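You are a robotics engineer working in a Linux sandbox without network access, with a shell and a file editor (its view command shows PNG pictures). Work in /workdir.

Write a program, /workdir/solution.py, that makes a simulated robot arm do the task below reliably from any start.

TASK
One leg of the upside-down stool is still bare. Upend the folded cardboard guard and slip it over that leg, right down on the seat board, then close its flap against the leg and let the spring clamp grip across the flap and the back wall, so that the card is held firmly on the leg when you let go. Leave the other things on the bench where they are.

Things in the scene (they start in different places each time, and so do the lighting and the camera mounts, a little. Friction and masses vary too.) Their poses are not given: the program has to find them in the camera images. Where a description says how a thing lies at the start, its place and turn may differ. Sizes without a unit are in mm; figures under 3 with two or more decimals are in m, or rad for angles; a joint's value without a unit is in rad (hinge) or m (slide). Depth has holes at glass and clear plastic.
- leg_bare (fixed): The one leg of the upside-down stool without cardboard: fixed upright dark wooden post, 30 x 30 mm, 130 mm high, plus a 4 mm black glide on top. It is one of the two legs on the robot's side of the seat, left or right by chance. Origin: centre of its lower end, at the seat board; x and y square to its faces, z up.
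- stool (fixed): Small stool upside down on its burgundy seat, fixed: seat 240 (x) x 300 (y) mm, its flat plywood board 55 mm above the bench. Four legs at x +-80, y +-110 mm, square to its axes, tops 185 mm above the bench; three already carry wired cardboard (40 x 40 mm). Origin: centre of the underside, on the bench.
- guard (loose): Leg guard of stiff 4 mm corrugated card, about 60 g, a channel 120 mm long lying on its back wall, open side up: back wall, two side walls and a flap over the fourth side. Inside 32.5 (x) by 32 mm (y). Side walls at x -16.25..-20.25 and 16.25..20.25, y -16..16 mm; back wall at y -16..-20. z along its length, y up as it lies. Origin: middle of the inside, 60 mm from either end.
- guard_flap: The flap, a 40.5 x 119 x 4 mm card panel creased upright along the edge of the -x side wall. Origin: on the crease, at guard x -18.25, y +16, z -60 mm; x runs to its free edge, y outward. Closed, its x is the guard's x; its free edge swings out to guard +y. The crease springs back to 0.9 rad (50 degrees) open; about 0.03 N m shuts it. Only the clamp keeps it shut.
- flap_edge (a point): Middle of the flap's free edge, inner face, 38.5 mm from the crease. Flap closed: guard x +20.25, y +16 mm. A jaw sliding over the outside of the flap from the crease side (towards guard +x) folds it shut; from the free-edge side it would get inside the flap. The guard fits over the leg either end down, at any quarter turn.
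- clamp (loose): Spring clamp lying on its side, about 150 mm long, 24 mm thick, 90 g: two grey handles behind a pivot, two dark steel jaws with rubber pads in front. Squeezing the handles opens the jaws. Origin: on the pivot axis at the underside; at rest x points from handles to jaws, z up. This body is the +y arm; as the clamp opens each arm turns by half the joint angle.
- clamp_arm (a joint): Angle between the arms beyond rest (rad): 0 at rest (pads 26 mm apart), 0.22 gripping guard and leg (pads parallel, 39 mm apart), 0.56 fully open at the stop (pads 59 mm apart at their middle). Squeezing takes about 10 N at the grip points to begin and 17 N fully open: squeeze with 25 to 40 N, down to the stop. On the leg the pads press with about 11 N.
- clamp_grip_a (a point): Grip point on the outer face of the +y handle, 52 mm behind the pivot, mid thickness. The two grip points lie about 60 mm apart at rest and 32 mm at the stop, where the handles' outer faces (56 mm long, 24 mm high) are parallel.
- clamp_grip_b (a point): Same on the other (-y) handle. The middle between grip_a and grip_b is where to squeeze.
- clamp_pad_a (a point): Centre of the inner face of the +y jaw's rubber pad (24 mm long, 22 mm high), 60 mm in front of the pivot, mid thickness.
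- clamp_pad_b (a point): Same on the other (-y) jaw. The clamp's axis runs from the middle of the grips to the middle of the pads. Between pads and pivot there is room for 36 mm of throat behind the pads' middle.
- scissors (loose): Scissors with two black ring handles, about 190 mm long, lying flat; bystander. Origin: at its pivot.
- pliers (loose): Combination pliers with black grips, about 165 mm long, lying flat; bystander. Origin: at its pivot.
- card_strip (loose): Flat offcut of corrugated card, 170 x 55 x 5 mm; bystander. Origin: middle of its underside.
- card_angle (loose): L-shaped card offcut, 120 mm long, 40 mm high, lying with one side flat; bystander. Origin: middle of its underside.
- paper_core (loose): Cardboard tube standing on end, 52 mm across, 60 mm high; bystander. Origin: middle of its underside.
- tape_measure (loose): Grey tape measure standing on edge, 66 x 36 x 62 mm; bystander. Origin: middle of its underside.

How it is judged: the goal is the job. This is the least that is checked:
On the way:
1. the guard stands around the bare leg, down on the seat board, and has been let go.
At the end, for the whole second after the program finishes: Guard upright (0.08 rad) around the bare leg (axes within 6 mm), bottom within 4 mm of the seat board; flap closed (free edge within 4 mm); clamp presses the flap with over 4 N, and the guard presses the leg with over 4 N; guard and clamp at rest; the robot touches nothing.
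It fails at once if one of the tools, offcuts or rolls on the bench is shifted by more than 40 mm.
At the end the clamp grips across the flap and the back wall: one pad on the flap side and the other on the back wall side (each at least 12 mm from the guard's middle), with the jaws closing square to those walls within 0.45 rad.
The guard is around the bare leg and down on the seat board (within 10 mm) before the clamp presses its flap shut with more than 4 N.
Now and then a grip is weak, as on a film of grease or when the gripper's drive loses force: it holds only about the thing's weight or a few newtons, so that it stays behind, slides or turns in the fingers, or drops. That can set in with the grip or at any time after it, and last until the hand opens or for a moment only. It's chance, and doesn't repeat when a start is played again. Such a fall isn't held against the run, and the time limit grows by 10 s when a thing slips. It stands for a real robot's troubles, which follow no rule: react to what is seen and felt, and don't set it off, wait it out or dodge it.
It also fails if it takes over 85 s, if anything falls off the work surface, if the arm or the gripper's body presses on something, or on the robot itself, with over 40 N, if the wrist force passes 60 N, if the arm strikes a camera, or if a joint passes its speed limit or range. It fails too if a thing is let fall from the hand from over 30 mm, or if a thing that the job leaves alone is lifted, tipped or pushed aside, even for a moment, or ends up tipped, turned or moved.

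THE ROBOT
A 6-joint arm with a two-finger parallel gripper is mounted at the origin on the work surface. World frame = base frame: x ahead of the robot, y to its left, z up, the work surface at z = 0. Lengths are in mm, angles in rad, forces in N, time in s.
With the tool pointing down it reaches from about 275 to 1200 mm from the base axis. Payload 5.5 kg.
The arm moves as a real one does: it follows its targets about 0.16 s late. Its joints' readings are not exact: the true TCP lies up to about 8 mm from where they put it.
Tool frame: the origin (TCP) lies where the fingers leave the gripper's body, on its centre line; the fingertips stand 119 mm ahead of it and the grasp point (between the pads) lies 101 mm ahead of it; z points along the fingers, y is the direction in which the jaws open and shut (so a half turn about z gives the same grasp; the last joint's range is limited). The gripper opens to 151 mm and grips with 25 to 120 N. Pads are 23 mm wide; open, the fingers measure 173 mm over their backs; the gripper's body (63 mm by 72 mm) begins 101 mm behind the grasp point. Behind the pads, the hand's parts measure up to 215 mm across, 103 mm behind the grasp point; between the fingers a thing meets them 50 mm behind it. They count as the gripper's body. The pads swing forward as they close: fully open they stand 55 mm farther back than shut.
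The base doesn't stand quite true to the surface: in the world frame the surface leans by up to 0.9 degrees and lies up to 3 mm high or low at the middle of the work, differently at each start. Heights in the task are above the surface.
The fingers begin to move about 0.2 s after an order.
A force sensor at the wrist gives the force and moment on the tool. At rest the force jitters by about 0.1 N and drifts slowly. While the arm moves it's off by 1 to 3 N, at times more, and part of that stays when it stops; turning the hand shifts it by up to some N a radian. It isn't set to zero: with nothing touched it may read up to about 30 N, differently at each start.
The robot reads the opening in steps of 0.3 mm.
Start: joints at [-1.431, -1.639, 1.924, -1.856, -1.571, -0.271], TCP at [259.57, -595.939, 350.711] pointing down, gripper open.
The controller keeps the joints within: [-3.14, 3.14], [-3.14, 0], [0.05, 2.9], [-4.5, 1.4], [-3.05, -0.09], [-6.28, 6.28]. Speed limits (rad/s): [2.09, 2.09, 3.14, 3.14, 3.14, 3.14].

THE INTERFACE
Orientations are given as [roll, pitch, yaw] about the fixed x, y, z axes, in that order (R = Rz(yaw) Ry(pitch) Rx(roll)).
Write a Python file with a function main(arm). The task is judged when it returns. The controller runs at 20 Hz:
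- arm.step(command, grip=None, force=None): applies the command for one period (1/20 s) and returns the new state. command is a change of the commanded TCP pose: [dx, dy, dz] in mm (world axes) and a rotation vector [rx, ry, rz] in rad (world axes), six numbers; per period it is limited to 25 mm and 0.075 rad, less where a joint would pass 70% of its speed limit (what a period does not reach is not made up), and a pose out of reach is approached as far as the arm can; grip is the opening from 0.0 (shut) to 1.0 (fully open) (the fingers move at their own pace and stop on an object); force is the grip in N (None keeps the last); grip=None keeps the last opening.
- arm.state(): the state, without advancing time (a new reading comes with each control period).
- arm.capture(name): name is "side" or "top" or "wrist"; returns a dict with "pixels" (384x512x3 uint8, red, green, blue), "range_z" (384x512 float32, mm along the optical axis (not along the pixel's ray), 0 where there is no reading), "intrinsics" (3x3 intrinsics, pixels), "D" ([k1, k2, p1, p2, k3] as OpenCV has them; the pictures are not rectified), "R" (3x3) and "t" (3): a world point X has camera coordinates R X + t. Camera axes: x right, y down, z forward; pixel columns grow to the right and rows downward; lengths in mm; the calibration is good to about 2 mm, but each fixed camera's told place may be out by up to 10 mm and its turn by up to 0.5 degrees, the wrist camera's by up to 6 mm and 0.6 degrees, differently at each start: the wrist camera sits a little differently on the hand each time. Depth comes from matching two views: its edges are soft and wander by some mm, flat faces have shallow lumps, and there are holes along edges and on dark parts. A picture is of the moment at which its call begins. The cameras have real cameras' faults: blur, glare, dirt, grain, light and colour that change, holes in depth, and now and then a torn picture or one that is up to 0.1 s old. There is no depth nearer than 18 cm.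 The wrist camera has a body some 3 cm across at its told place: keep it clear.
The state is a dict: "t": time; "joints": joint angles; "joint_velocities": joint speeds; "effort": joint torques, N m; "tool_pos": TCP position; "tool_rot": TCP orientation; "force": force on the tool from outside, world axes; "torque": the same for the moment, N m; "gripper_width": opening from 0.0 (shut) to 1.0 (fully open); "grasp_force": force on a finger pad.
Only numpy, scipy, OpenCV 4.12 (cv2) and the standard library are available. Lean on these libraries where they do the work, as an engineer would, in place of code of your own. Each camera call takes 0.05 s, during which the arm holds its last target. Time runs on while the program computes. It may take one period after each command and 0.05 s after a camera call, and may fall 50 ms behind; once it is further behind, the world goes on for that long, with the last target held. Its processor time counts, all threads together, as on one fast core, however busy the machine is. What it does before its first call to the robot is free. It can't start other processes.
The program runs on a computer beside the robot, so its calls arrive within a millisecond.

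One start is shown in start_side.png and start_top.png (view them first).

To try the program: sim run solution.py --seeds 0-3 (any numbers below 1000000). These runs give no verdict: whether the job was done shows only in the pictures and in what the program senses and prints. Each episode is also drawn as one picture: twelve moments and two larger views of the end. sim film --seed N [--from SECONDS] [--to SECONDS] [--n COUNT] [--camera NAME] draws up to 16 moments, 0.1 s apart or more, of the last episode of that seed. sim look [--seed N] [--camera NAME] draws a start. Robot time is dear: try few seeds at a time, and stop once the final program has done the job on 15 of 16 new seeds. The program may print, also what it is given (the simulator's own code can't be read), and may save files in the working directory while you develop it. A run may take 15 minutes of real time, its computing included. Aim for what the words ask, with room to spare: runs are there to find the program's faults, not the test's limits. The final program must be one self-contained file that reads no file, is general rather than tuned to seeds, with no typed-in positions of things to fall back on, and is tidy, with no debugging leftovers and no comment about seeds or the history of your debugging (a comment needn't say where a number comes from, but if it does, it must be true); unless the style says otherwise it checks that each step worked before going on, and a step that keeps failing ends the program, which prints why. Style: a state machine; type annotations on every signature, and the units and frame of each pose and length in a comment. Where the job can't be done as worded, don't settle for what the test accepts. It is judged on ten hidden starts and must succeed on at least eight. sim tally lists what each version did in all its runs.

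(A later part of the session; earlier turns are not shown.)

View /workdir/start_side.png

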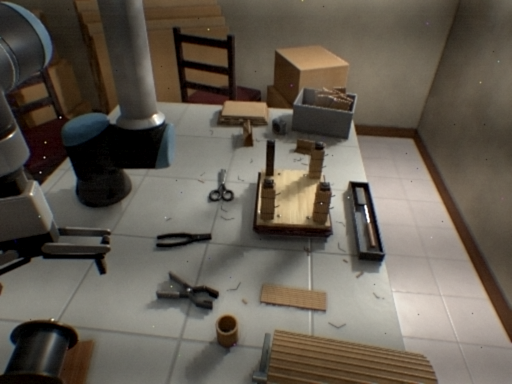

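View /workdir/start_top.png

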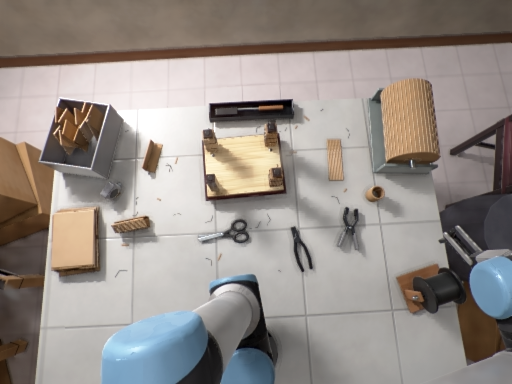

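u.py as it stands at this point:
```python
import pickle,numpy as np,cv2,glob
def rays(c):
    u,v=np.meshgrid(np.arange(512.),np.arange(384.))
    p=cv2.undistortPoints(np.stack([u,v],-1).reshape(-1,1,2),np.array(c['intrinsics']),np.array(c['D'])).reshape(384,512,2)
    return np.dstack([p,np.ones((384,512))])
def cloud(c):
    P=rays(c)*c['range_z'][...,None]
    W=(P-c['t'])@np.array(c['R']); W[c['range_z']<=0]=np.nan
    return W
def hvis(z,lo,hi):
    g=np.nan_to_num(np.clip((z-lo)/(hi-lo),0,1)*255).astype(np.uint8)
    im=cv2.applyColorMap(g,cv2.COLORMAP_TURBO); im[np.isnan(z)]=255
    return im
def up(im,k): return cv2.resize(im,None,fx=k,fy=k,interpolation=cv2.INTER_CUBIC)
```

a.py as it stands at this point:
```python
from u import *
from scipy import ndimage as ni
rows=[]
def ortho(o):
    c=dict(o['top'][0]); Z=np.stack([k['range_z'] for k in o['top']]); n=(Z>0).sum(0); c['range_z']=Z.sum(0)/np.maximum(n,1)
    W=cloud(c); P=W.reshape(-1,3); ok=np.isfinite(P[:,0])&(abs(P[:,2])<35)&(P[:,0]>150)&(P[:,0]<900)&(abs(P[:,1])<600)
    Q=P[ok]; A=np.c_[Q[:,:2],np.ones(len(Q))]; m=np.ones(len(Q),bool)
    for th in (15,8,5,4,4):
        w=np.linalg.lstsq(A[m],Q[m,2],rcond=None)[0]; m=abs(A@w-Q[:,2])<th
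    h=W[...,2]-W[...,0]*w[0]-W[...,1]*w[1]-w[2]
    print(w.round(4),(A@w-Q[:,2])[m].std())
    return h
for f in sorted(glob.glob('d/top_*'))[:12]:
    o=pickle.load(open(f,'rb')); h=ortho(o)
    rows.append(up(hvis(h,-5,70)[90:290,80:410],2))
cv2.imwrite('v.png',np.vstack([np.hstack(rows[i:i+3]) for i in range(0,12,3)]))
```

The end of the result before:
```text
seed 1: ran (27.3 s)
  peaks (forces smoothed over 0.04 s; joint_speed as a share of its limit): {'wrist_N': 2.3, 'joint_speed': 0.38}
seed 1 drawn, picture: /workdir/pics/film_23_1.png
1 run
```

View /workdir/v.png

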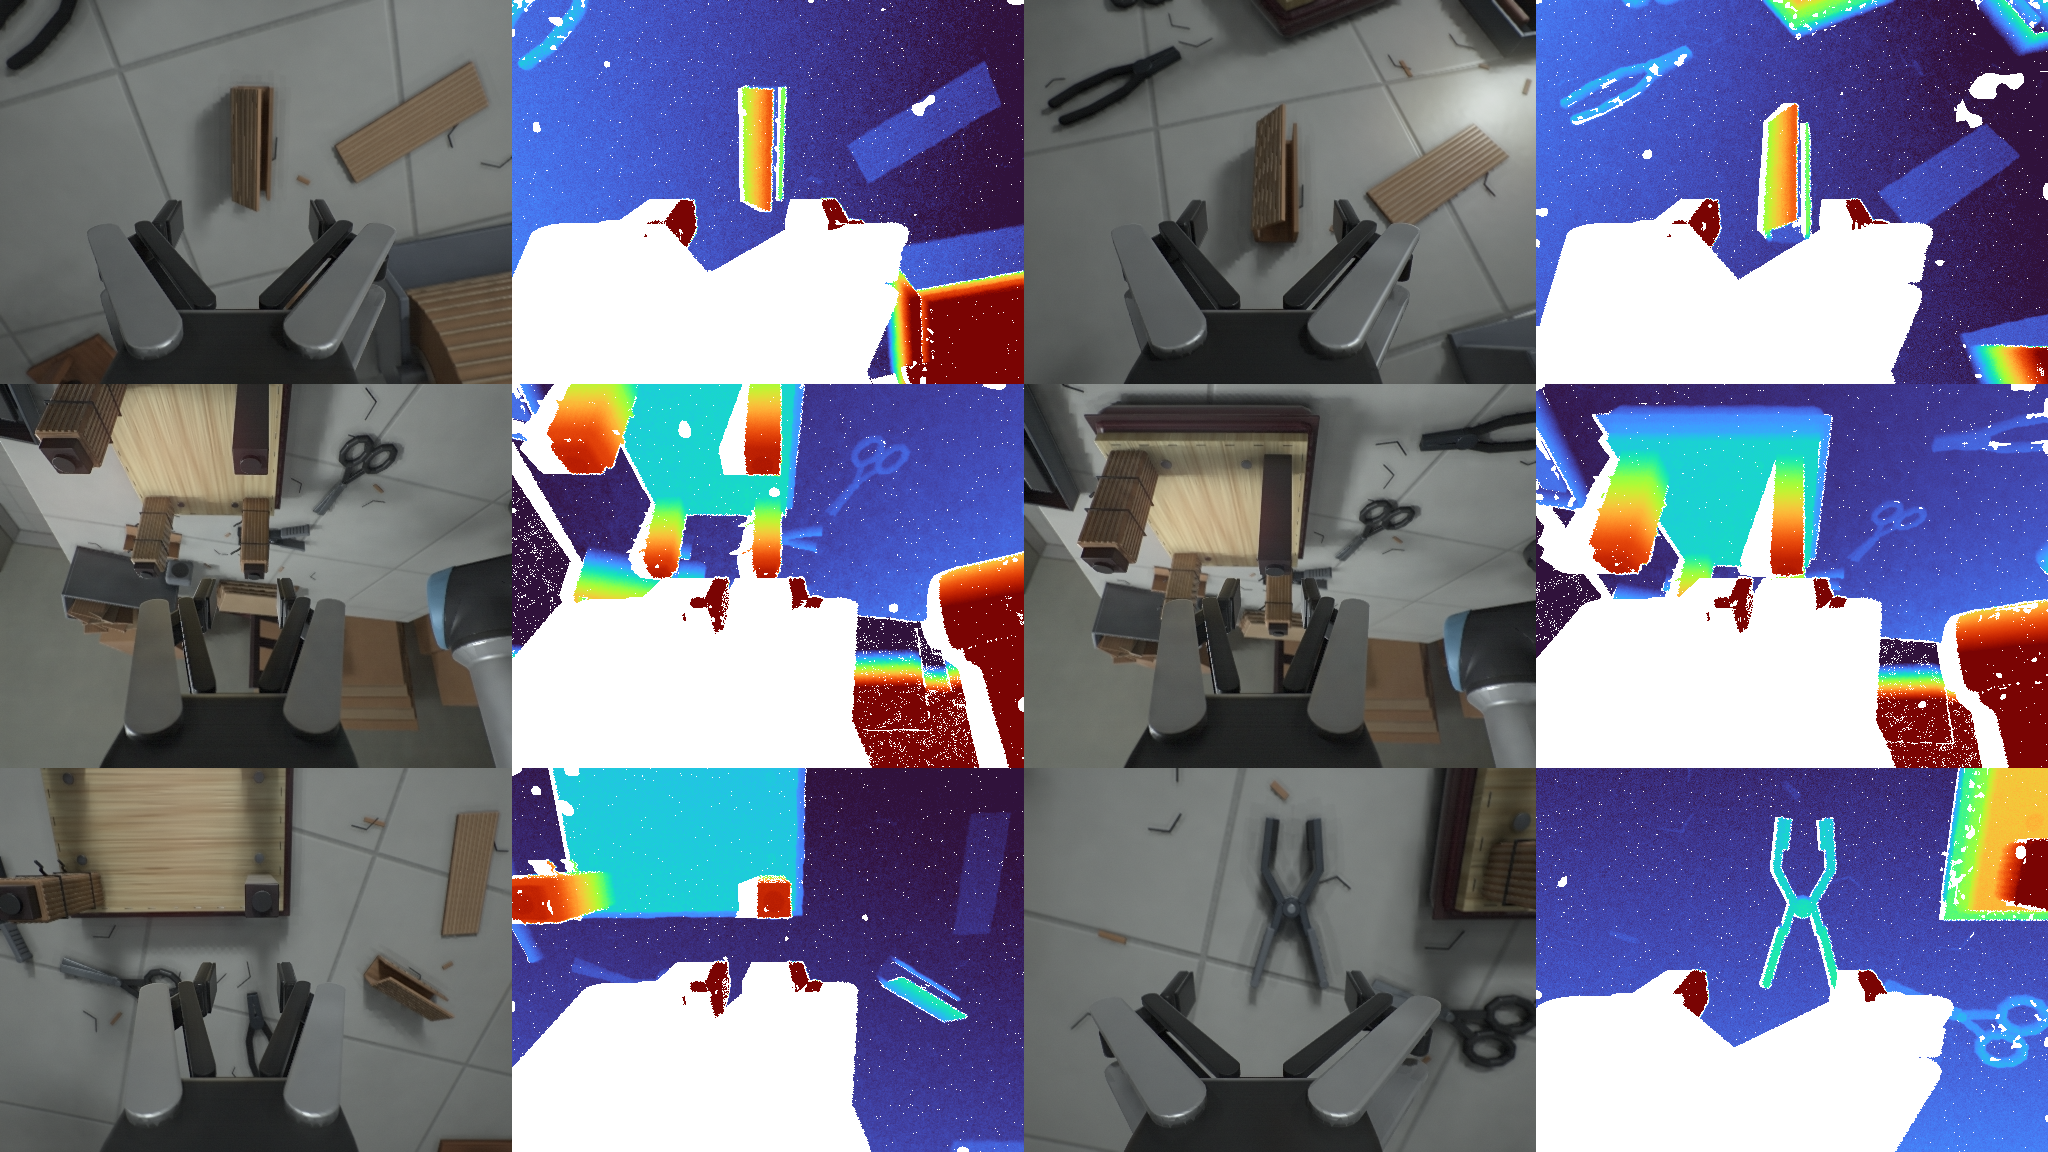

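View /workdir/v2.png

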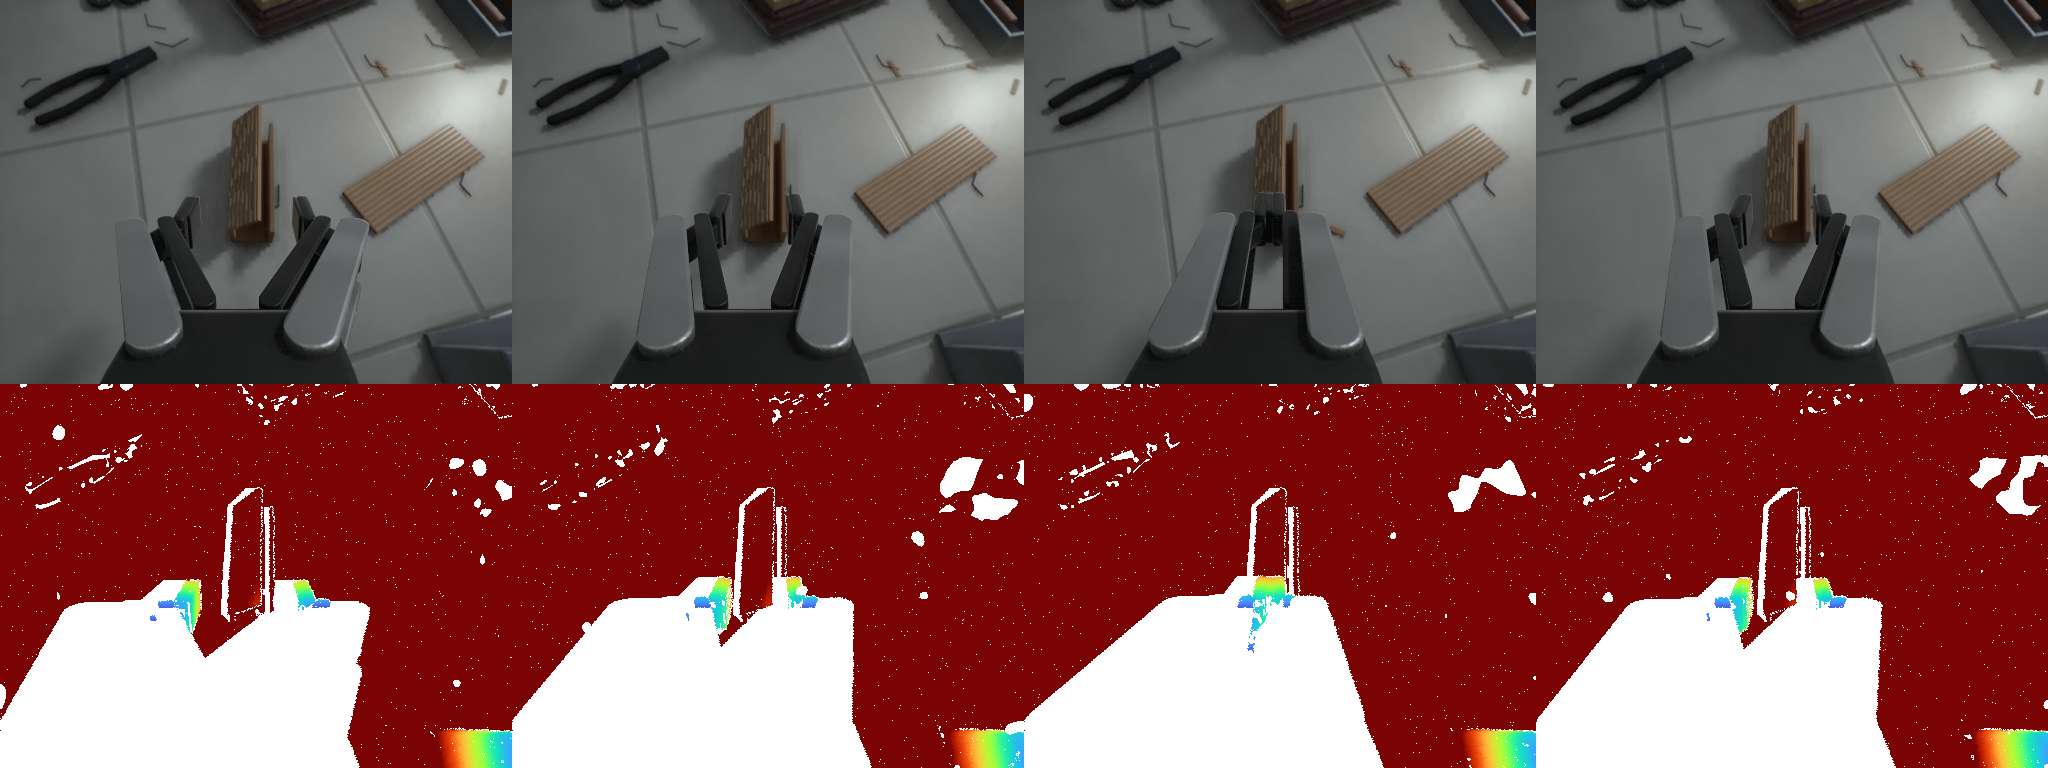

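```bash
cd /workdir; cat > a.py <<'E'
from u import *
from scipy.spatial.transform import Rotation as Ro
from scipy.optimize import least_squares
np.set_printoptions(precision=3,suppress=True,linewidth=160)
log,sh=pickle.load(open('d/sv.pkl','rb'))
def fk(q,x):
    d=[x[0],0,0,x[1],x[2],x[3]];a=[0,-x[4],-x[5],0,0,0]
    T=np.diag([-1.,-1,1,1]); al=[np.pi/2,0,0,np.pi/2,-np.pi/2,0]
    for i in range(6):
        c,s=np.cos(q[i]),np.sin(q[i]); ca,sa=np.cos(al[i]),np.sin(al[i])
        T=T@np.array([[c,-s*ca,s*sa,a[i]*c],[s,c*ca,-c*sa,a[i]*s],[0,sa,ca,d[i]],[0,0,0,1]])
    return T
S=[l[0] for l in log]
r=least_squares(lambda x:np.concatenate([fk(s['joints'],x)[:3,3]-s['tool_pos'] for s in S[::5]]),[181,174,120,280,613,571]); print(r.x,abs(r.fun).max())
for s in S[::150]: print(fk(s['joints'],r.x)[:3,:3].T@Ro.from_euler('xyz',s['tool_rot']).as_matrix())
for n in sh:
    s,cs,_=sh[n]; R=Ro.from_euler('xyz',s['tool_rot']).as_matrix(); c=cs[0]
    print(n,s['t'],s['joints'],R.T@(-c['R'].T@c['t']-s['tool_pos']),s['force'],s['torque'],s['gripper_width'])
print(c['R']@R)
for s,p,R in log[15:190:2]: print(round(s['t'],2),s['tool_pos']-p,s['force'],round(s['gripper_width']*151,1),round(s['grasp_force'],1))
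E
python3 a.py; cat > b.py <<'E'
from u import *
from scipy.spatial.transform import Rotation as Ro
log,sh=pickle.load(open('d/sv.pkl','rb'))
def sc(P,i,j,c,k=8,n=600):
    im=np.full((n,n,3),255,np.uint8)
    for t in range(-200,201,10):
        a=int(n/2+t*k); col=(200,200,200) if t else (0,0,255)
        cv2.line(im,(a,0),(a,n),col);cv2.line(im,(0,a),(n,a),col)
    u=((P[:,i]-c[0])*k+n/2).astype(int);v=(n/2-(P[:,j]-c[1])*k).astype(int);m=(u>=0)&(v>=0)&(u<n-1)&(v<n-1)
    for a in (0,1):
        for b in (0,1): im[v[m]+a,u[m]+b]=0
    return im
def tool(n,k=0):
    s,cs,_=sh[n]; R=Ro.from_euler('xyz',s['tool_rot']).as_matrix(); W=cloud(cs[k]).reshape(-1,3); W=W[np.isfinite(W[:,0])]
    return (W-s['tool_pos'])@R,W
if __name__=='__main__':
    ims=[]
    P,W=tool('g0'); m=(abs(P[:,1])<40)&(abs(P[:,0]-30)<50)&(P[:,2]>150); ims.append(sc(P[m]*[1,1,-1],1,2,(0,-225)))
    P,W=tool('c0'); m=(W[:,2]>10)&(W[:,2]<40); ims.append(sc(P[m],1,0,(0,30),3.5))
    P,W=tool('w0.27'); m=(P[:,2]<130); ims.append(sc(P[m],1,2,(0,100)))
    ims.append(sc(P[m],0,2,(0,100)))
    P,W=tool('l1'); a=np.radians(15); Q=(W-[602,-62,0])@np.array([[np.cos(a),-np.sin(a),0],[np.sin(a),np.cos(a),0],[0,0,1]])
    m=(abs(Q[:,0])<35)&(abs(Q[:,1])<35)&(Q[:,2]>90); ims.append(sc(Q[m],0,2,(0,165)));ims.append(sc(Q[m],1,2,(0,165)))
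    cv2.imwrite('v.png',np.vstack([np.hstack(ims[:3]),np.hstack(ims[3:])]))
    cr=lambda n,u,v:up(cv2.convertScaleAbs(sh[n][1][0]['pixels'][v-100:v+100,u-70:u+70,::-1],alpha=1.6),4)
    cv2.imwrite('v2.png',np.hstack([cr('c0',265,140),cr('l1',255,140),cr('w0.27',250,180)]))
E
python3 b.py
```

View /workdir/v.png

View /workdir/v2.png

View /workdir/pics/film_23_1.png

```text
[181.    174.    120.    281.062 613.    571.   ] 2.8421709430404007e-13
[[ 0.  1.  0.]
 [-1.  0.  0.]
 [ 0. -0.  1.]]
[[ 0.  1.  0.]
 [-1.  0.  0.]
 [ 0. -0.  1.]]
[[ 0.  1. -0.]
 [-1.  0. -0.]
 [-0.  0.  1.]]
[[ 0.  1. -0.]
 [-1.  0. -0.]
 [-0.  0.  1.]]
g0 3.6 [-0.907 -1.639  2.113 -2.045 -1.571 -2.216] [  89.782    4.146 -103.922] [ 0.552 -4.091 -2.396] [-0.055  0.026 -0.034] 0.6001392572944299
g1 5.3 [-1.229 -1.247  1.852 -1.488 -1.158 -2.688] [  89.782    4.144 -103.926] [ 0.597 -4.319 -1.765] [-2.162  0.591 -0.013] 0.6001392572944299
w0.45 6.5 [-1.229 -1.247  1.852 -1.487 -1.158 -2.688] [  89.783    4.144 -103.926] [ 0.441 -4.291 -1.693] [-2.167  0.592 -0.014] 0.4495888594164457
w0.27 7.7 [-1.229 -1.247  1.852 -1.487 -1.158 -2.688] [  89.781    4.147 -103.92 ] [ 0.569 -4.364 -1.707] [-2.172  0.595 -0.012] 0.27016578249336876
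w0.00 8.9 [-1.229 -1.247  1.852 -1.487 -1.158 -2.688] [  89.782    4.146 -103.924] [ 0.544 -4.214 -1.498] [-2.173  0.592 -0.022] -0.0
w0.30 10.1 [-1.229 -1.247  1.852 -1.487 -1.158 -2.688] [  89.781    4.145 -103.924] [ 0.385 -4.2   -1.712] [-2.176  0.594 -0.016] 0.2990384615384616
l0 17.2 [-0.684 -1.441  1.696 -1.145 -1.144  0.472] [  89.781    4.148 -103.925] [ 0.74  -5.201 -2.655] [-2.242 -0.597  0.046] 0.2990384615384616
l1 18.4 [-0.729 -1.34   1.701 -1.235 -1.173  0.434] [  89.786    4.148 -103.924] [ 1.051 -5.337 -2.468] [-2.255 -0.597  0.045] 0.2990384615384616
l2 22.25 [-0.451 -1.803  2.062 -1.83  -1.571 -0.713] [  89.782    4.145 -103.924] [ 1.237 -4.4   -2.234] [-0.039  0.054 -0.078] 0.2990384615384616
c0 25.8 [ 0.261 -1.762  2.337 -2.146 -1.571 -0.001] [  89.783    4.144 -103.923] [ 1.227 -4.333 -2.128] [-0.065  0.041 -0.079] 0.6991312997347481
[[ 0.001  1.    -0.002]
 [-0.943  0.    -0.334]
 [-0.334  0.002  0.943]]
0.8 [-12.352 -12.593   5.198] [ 0.289 -5.857 -2.026] 90.6 0.0
0.9 [-13.534 -13.815   5.698] [ 0.601 -4.583 -2.125] 90.6 0.0
1.0 [-14.569 -14.89    6.14 ] [ 0.69  -5.624 -0.839] 90.6 0.0
1.1 [-15.453 -15.812   6.52 ] [-0.792 -4.872 -2.407] 90.6 0.0
1.2 [-16.194 -16.583   6.83 ] [ 0.812 -4.901 -2.904] 90.6 0.0
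1.3 [-16.783 -17.202   7.081] [ 0.141 -4.797 -0.176] 90.6 0.0
1.4 [-17.229 -17.669   7.271] [ 1.928 -4.136 -2.851] 90.6 0.0
1.5 [-17.527 -17.981   7.393] [ 0.737 -4.748 -2.605] 90.6 0.0
1.6 [-17.677 -18.148   7.463] [-0.221 -2.299 -3.903] 90.6 0.0
1.7 [-17.686 -18.159   7.461] [-0.458 -5.444 -2.922] 90.6 0.0
1.8 [-17.544 -18.017   7.402] [-0.313 -3.185 -0.591] 90.6 0.0
1.9 [-17.26  -17.723   7.28 ] [ 1.267 -3.731 -0.704] 90.6 0.0
2.0 [-16.828 -17.277   7.09 ] [ 0.882 -3.992 -3.094] 90.6 0.0
2.1 [-16.252 -16.675   6.846] [ 0.797 -3.964 -2.634] 90.6 0.0
2.2 [-15.524 -15.925   6.539] [ 2.073 -2.999 -3.949] 90.6 0.0
2.3 [-14.653 -15.018   6.165] [ 2.267 -3.694 -1.905] 90.6 0.0
2.4 [-13.63  -13.953   5.73 ] [ 1.307 -5.215 -0.749] 90.6 0.0
2.5 [-12.464 -12.746   5.231] [ 1.648 -3.295 -2.172] 90.6 0.0
2.6 [-11.141 -11.382   4.676] [ 0.157 -3.232 -1.694] 90.6 0.0
2.7 [-9.678 -9.864  4.05 ] [ 0.862 -5.173 -1.368] 90.6 0.0
2.8 [-8.059 -8.201  3.369] [ 0.509 -4.423 -1.057] 90.6 0.0
2.9 [-6.291 -6.379  2.618] [ 0.135 -3.634 -2.321] 90.6 0.0
3.0 [-4.374 -4.415  1.803] [-0.039 -4.405 -2.545] 90.6 0.0
3.1 [-2.304 -2.3    0.934] [ 0.578 -4.137 -2.59 ] 90.6 0.0
3.2 [-0.803 -0.772  0.303] [ 1.268 -4.081 -2.723] 90.6 0.0
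3.3 [-0.245 -0.224  0.084] [ 0.427 -4.297 -2.331] 90.6 0.0
3.4 [-0.071 -0.06   0.023] [ 0.435 -4.252 -1.99 ] 90.6 0.0
3.5 [-0.022 -0.019  0.009] [ 0.435 -4.045 -2.254] 90.6 0.0
3.6 [-0.007 -0.004  0.004] [ 0.552 -4.091 -2.396] 90.6 0.0
3.9 [0.736 2.883 2.37 ] [ 0.295 -3.371 -1.947] 90.6 0.0
4.0 [2.51  9.231 7.527] [ 0.518 -2.582 -2.128] 90.6 0.0
4.1 [ 4.28  15.631 12.559] [ 0.494 -2.621 -1.591] 90.6 0.0
4.2 [ 5.656 20.6   16.413] [ 0.54  -3.726 -1.303] 90.6 0.0
4.3 [ 6.518 23.707 18.718] [ 2.12  -3.531 -1.815] 90.6 0.0
4.4 [ 6.822 24.818 19.495] [ 0.33  -3.459  0.144] 90.6 0.0
4.5 [ 6.551 23.874 18.738] [ 0.567 -3.758 -0.828] 90.6 0.0
4.6 [ 5.69  20.853 16.39 ] [ 1.628 -5.657 -0.986] 90.6 0.0
4.7 [ 4.251 15.779 12.383] [ 1.384 -6.745 -3.702] 90.6 0.0
4.8 [2.26  8.691 6.662] [ 0.249 -5.829 -2.452] 90.6 0.0
4.9 [0.641 2.926 2.056] [-0.043 -5.344 -2.794] 90.6 0.0
5.0 [0.112 0.814 0.414] [ 0.083 -5.259 -2.106] 90.6 0.0
5.1 [0.009 0.209 0.054] [ 0.527 -4.239 -2.222] 90.6 0.0
5.2 [-0.004  0.054 -0.003] [ 0.545 -4.225 -1.845] 90.6 0.0
5.3 [ 0.005 -0.    -0.009] [ 0.597 -4.319 -1.765] 90.6 0.0
5.6 [-0.003 -0.002  0.002] [ 0.487 -4.22  -1.739] 90.6 0.0
5.7 [-0.     0.003  0.001] [ 0.594 -4.252 -1.777] 90.6 0.0
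5.8 [-0.004  0.    -0.   ] [ 0.602 -4.106 -1.875] 76.3 0.0
5.9 [-0.004  0.006 -0.004] [ 0.537 -4.256 -1.695] 67.9 0.0
6.0 [-0.002 -0.003  0.003] [ 0.297 -4.403 -1.7  ] 67.9 0.0
6.1 [-0.001 -0.001 -0.001] [ 0.406 -4.241 -1.575] 67.9 0.0
6.2 [-0.003 -0.002  0.   ] [ 0.49 -4.18 -1.65] 67.9 0.0
6.3 [ 0.001 -0.002 -0.001] [ 0.534 -4.343 -1.766] 67.9 0.0
6.4 [-0.001 -0.002  0.002] [ 0.453 -4.354 -1.676] 67.9 0.0
6.5 [ 0.001  0.002 -0.001] [ 0.441 -4.291 -1.693] 67.9 0.0
6.8 [-0.003 -0.001  0.001] [ 0.445 -4.236 -1.88 ] 67.9 0.0
6.9 [-0.     0.     0.002] [ 0.403 -4.274 -1.736] 67.9 0.0
7.0 [-0.    -0.     0.004] [ 0.513 -4.144 -1.83 ] 53.6 0.0
7.1 [-0.001 -0.002  0.003] [ 0.516 -4.319 -1.77 ] 41.1 0.0
7.2 [-0.001  0.005 -0.001] [ 0.444 -4.372 -1.689] 40.8 0.0
7.3 [-0.001  0.002  0.002] [ 0.44  -4.288 -1.839] 40.8 0.0
7.4 [-0.001 -0.     0.   ] [ 0.613 -4.283 -1.741] 40.8 0.0
7.5 [-0.     0.003  0.001] [ 0.457 -4.198 -1.614] 40.8 0.0
7.6 [-0.002  0.    -0.001] [ 0.538 -4.225 -1.666] 40.8 0.0
7.7 [-0.002 -0.001  0.004] [ 0.569 -4.364 -1.707] 40.8 0.0
8.0 [ 0.001  0.005 -0.001] [ 0.494 -4.202 -1.572] 40.8 0.0
8.1 [0.001 0.001 0.002] [ 0.495 -4.336 -1.614] 40.8 0.0
8.2 [ 0.002 -0.001  0.004] [ 0.604 -4.151 -1.81 ] 26.5 0.0
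8.3 [-0.001  0.002  0.003] [ 0.512 -4.289 -1.645] 10.3 0.0
8.4 [-0.003 -0.001 -0.001] [ 0.606 -4.275 -1.623] 0.0 0.0
8.5 [-0.001 -0.     0.003] [ 0.709 -4.248 -1.601] 0.0 0.0
8.6 [0.001 0.002 0.   ] [ 0.441 -4.177 -1.683] 0.0 0.0
8.7 [ 0.001  0.002 -0.002] [ 0.422 -4.229 -1.612] -0.0 0.0
8.8 [-0.     0.002 -0.001] [ 0.369 -4.26  -1.787] 0.0 0.0
8.9 [-0.001  0.001  0.001] [ 0.544 -4.214 -1.498] -0.0 0.0
9.2 [-0.001 -0.001  0.001] [ 0.477 -4.213 -1.715] -0.0 0.0
9.3 [0.001 0.004 0.001] [ 0.536 -4.244 -1.551] -0.0 0.0
9.4 [-0.001 -0.001  0.002] [ 0.534 -4.298 -1.684] 14.3 0.0
9.5 [-0.001 -0.    -0.001] [ 0.512 -4.197 -1.618] 30.2 0.0
9.6 [0.002 0.    0.003] [ 0.594 -4.294 -1.51 ] 44.8 0.0
9.7 [ 0.     0.001 -0.   ] [ 0.482 -4.267 -1.561] 45.2 0.0
9.8 [-0.001 -0.     0.002] [ 0.42  -4.289 -1.543] 45.2 0.0
9.9 [-0.004  0.002 -0.003] [ 0.505 -4.35  -1.564] 45.2 0.0
10.0 [ 0.001  0.002 -0.002] [ 0.503 -4.235 -1.631] 45.2 0.0
10.1 [-0.001  0.003  0.002] [ 0.385 -4.2   -1.712] 45.2 0.0
10.4 [-0.691 -2.522 -4.145] [ 0.552 -4.707 -2.267] 45.2 0.0
10.5 [ -2.337  -8.194 -13.393] [ 0.93  -5.509 -3.747] 45.2 0.0
10.6 [ -3.978 -14.191 -23.043] [ 1.745 -5.529 -4.001] 45.2 0.0
10.7 [ -5.263 -19.227 -31.112] [-0.102 -6.048 -2.344] 45.2 0.0
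```

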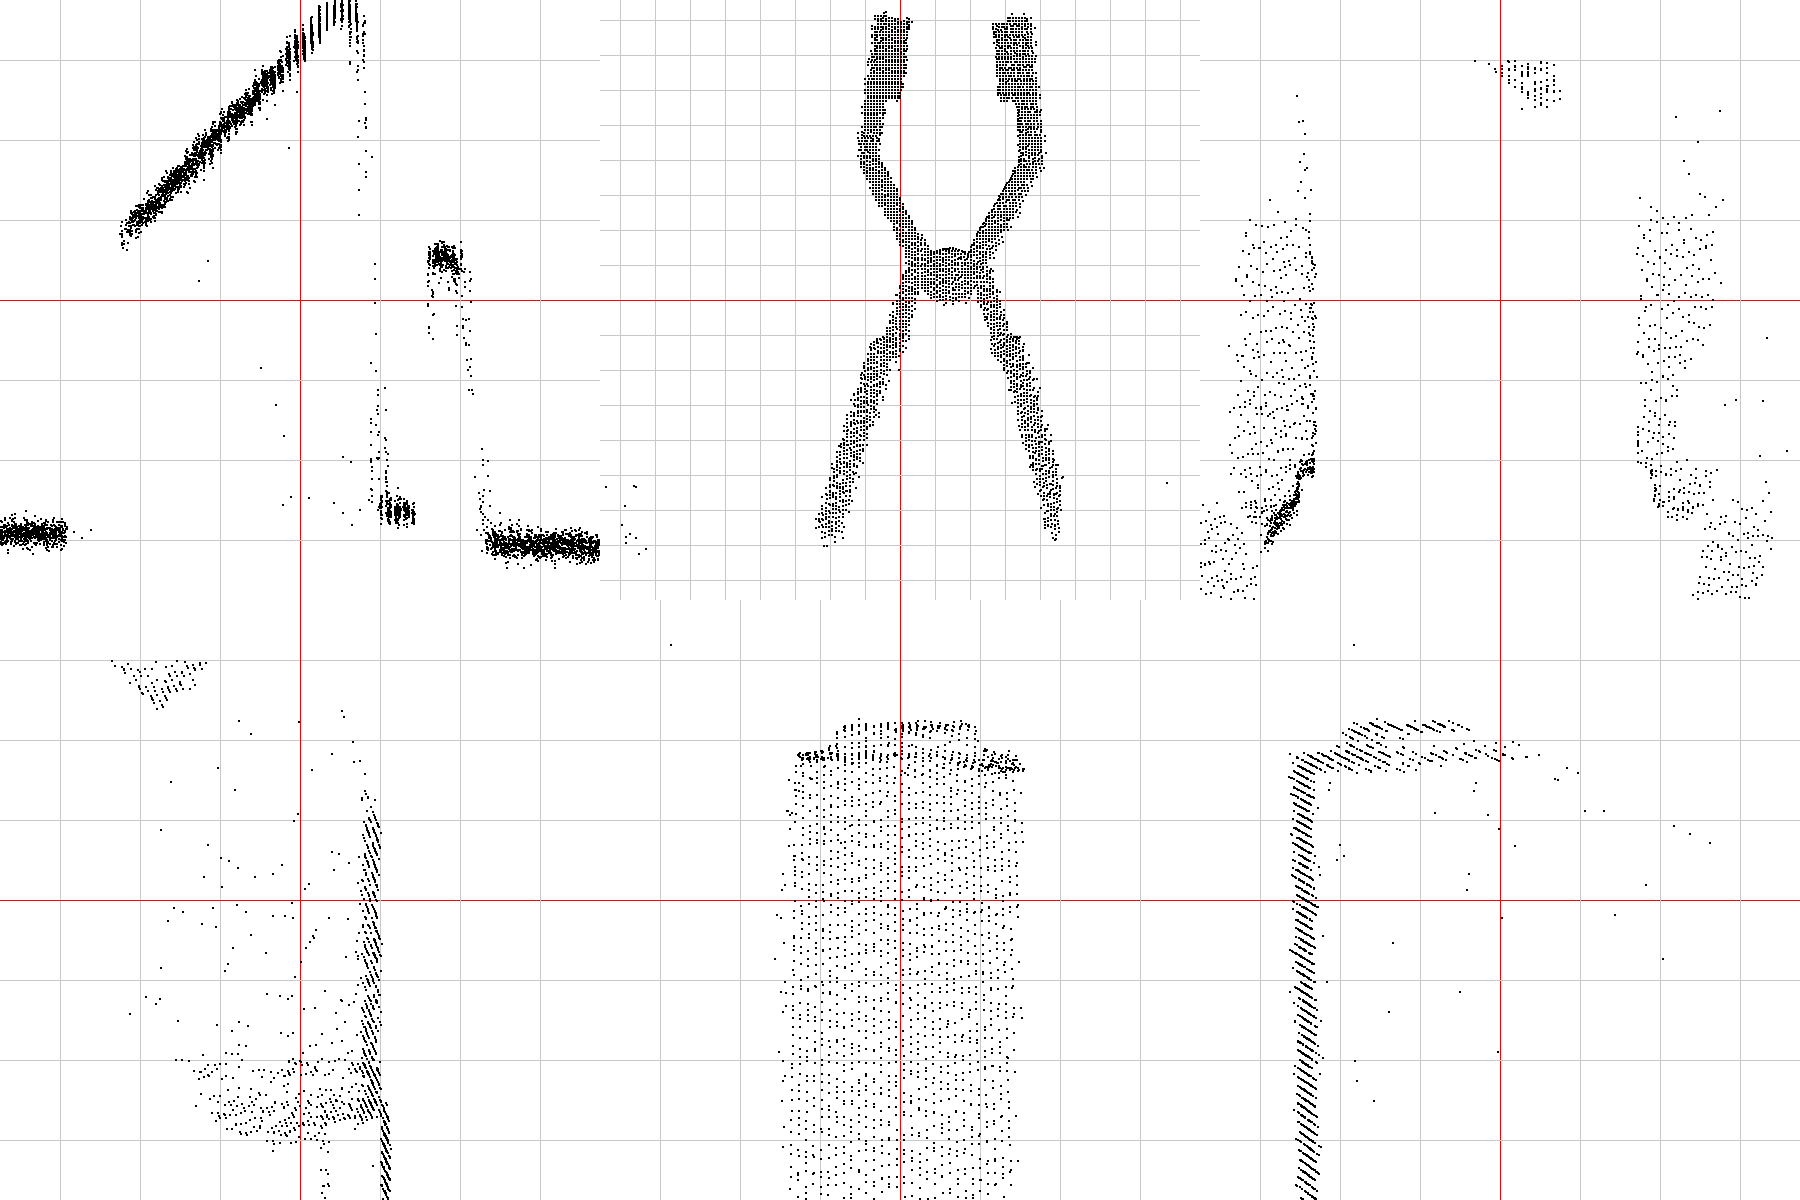

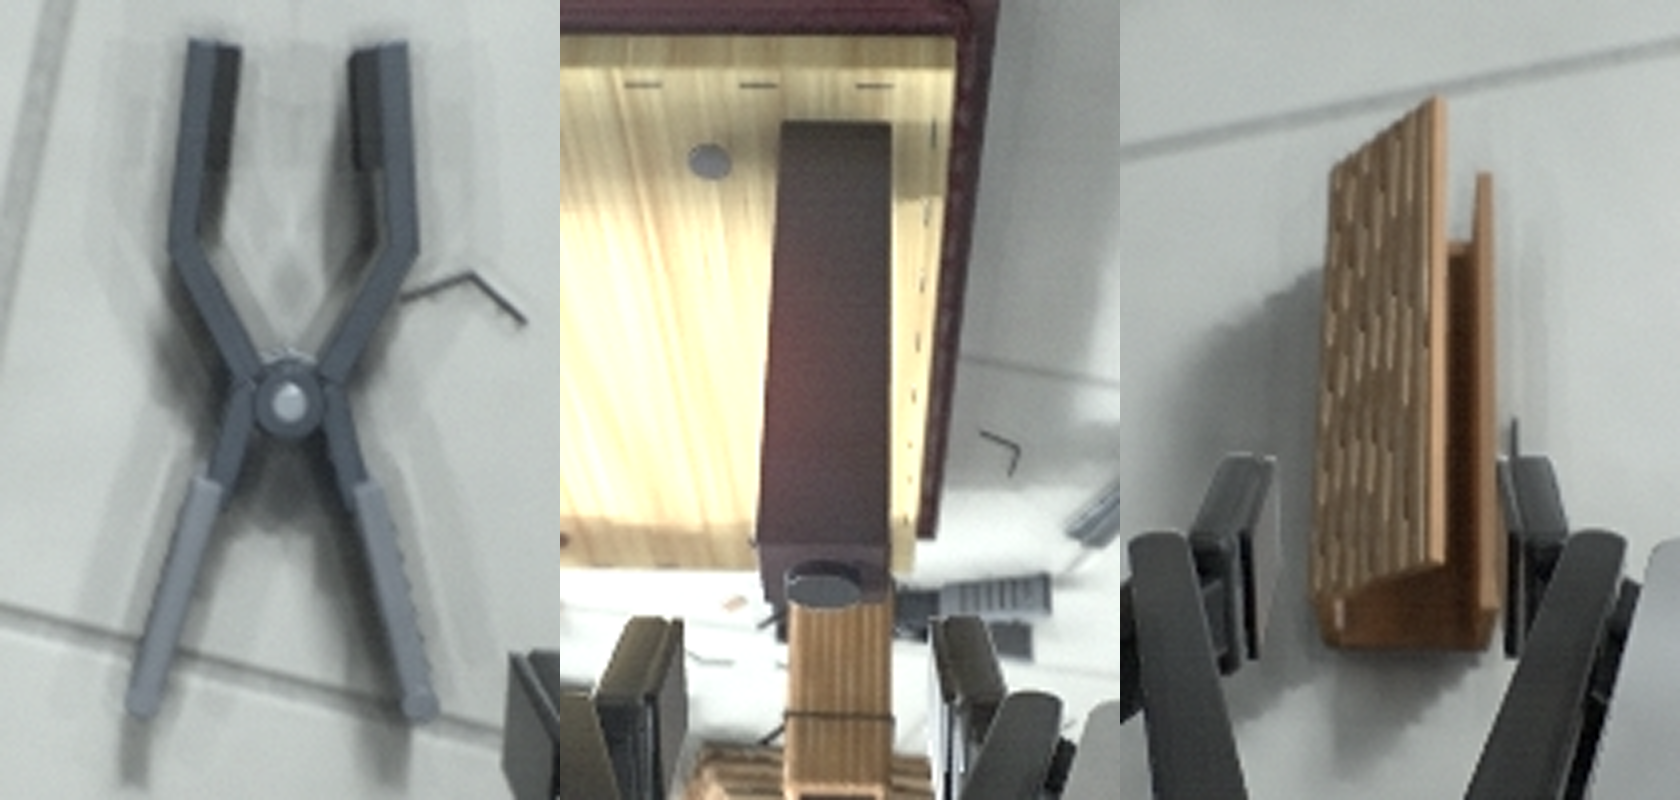

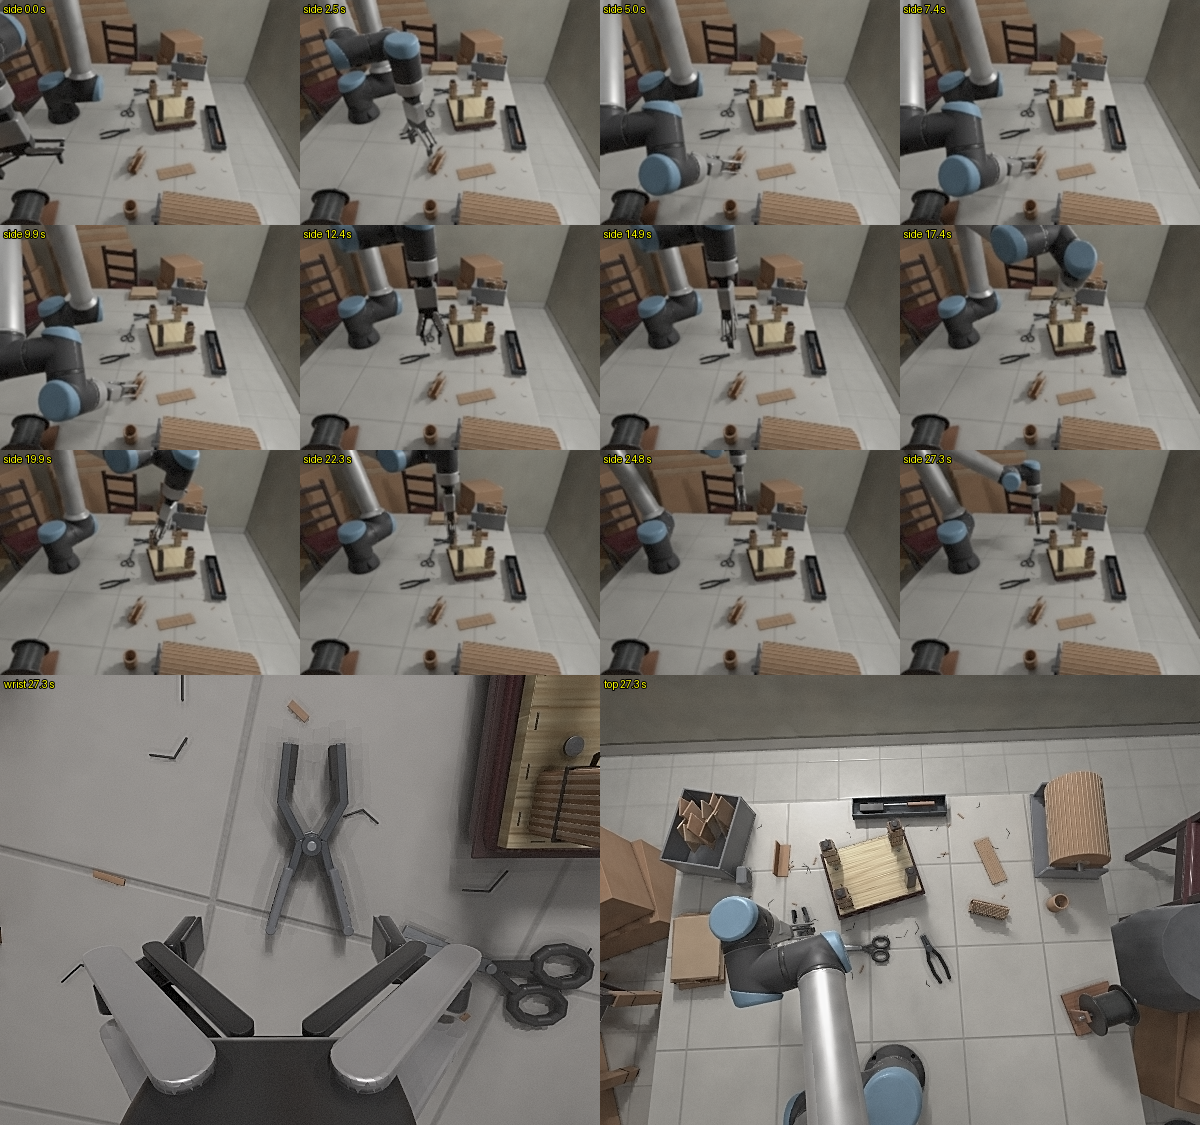

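```bash
cd /workdir; cat > c.py <<'E'
from b import *
ims=[]
for n in ('w0.00','w0.27','w0.45'):
    P=np.vstack([tool(n,k)[0] for k in range(3)]); m=(P[:,2]<135); ims.append(np.vstack([sc(P[m],1,2,(0,90),7),sc(P[m],0,2,(0,90),7)]))
    q=P[m&(P[:,0]>6)&(P[:,0]<12)]; print(n,np.percentile(q[:,2],[90,95,98,99]))
cv2.imwrite('v.png',np.hstack(ims))
c=sh['l1'][1]
np.set_printoptions(linewidth=220,precision=0,suppress=True)
for v in (100,120,140,160):
    print(c[0]['pixels'][v,234:273,1])
    for k in c[:2]: print(k['range_z'][v,234:273])
E
python3 c.py
```

View /workdir/v.png

```text
w0.00 [107.25364038 110.77174265 113.16851135 115.25491714]
w0.27 [104.15845674 107.39521561 109.66145541 111.16621519]
w0.45 [ 99.77306865 102.90683132 105.44523497 107.15444824]
[157 153 148 136  83  49  50  48  47  51  46  47  50  48  47  46  47  45  47  47  45  46  47  48  44  47  45  46  46  44  44  43  41  62 157 147 146 142 145]
[  0.   0.   0.   0.   0. 313. 315. 313. 314. 313. 314. 312. 312. 313. 313. 315. 313. 313. 313. 314. 314. 312. 314. 314. 313. 313. 314. 313. 313. 313. 312. 315. 313.   0. 371. 373. 374. 376. 374.]
[  0.   0.   0.   0. 315. 313. 313. 313. 313. 313. 312. 313. 316. 313. 315. 313. 314. 312. 313. 314. 314. 313. 313. 313. 313. 314. 312. 313. 314. 315. 314. 313.   0. 317.   0. 372. 375. 375. 375.]
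[174 170 165  70  49  49  50  49  51  50  50  51  49  49  46  46  48  47  48  49  48  49  47  48  46  47  46  45  45  44  43  45  45  73 167 162 156 154 152]
[  0.   0.   0.   0. 303. 302. 303. 303. 302. 302. 303. 300. 303. 303. 301. 302. 301. 301. 303. 303. 303. 302. 301. 303. 303. 302. 303. 302. 303. 300. 302. 303. 304. 315.   0. 408. 410. 409. 408.]
[  0.   0.   0.   0. 301. 301. 302. 301. 303. 302. 303.   0. 301. 303. 302. 303. 303. 302. 302. 302. 303. 304. 302. 302. 302. 303. 303. 302. 302. 302. 302. 301. 301. 312. 385. 407. 408. 408. 407.]
[169 166  52  47  50  53  51  49  50  50  49  49  51  50  47  47  49  49  46  48  46  46  45  47  46  46  47  45  46  44  43  42  43  83 165 159 153 157 160]
[  0.   0.   0. 291. 292. 292. 292. 291. 292. 291. 291. 292. 292. 292. 293. 292. 291. 292. 291. 291. 292. 291. 294. 291. 291. 292. 291. 291. 292. 291. 291. 292. 292.   0.   0. 440. 449. 449. 448.]
[  0.   0.   0. 291. 291. 293. 292. 291. 293. 291. 293. 294. 293. 293. 293. 292. 291. 291. 291. 291. 292. 291. 291. 291. 291. 293. 293. 291. 291. 293. 293. 292. 294.   0.   0. 448. 452. 450. 448.]
[150  49  48  50  49  49  49  48  47  48  51  48  47  48  46  47  47  46  43  47  45  46  43  44  43  42  43  42  41  42  40  42  39  81 160 157 162 163 143]
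[  0. 283. 283. 283. 283. 282. 282. 283. 282. 283. 281. 283. 283. 282. 284. 281. 282. 282. 282. 281. 282. 283. 282. 283. 282. 282. 283. 283. 282. 283. 282. 282. 281. 295.   0. 497. 497. 500. 497.]
[  0. 282. 284. 282. 283. 282. 283. 283. 281. 283. 282. 283. 282. 282. 283. 282. 281. 281. 282. 282. 282. 283. 281. 281. 282. 281. 282. 283. 283. 283. 282. 283. 283.   0.   0. 496. 498. 498. 496.]
```

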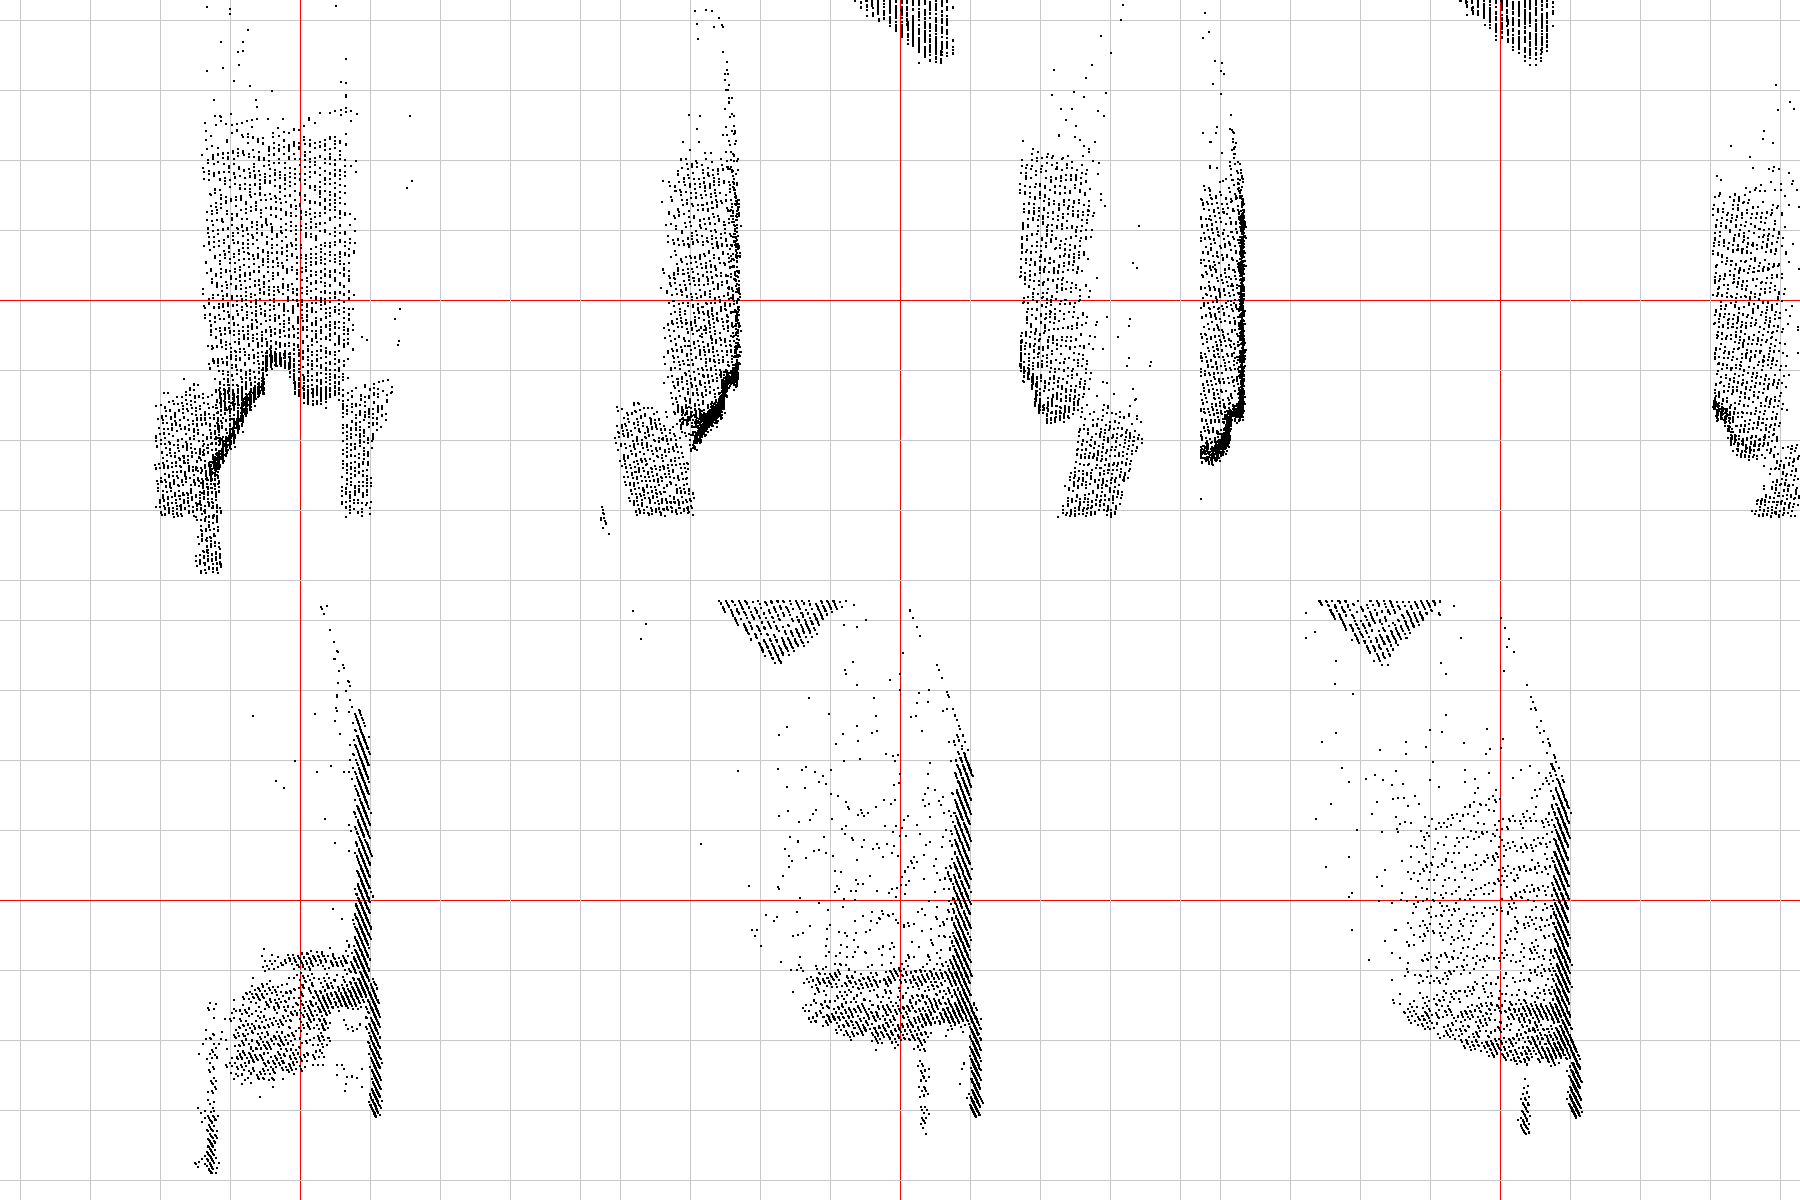

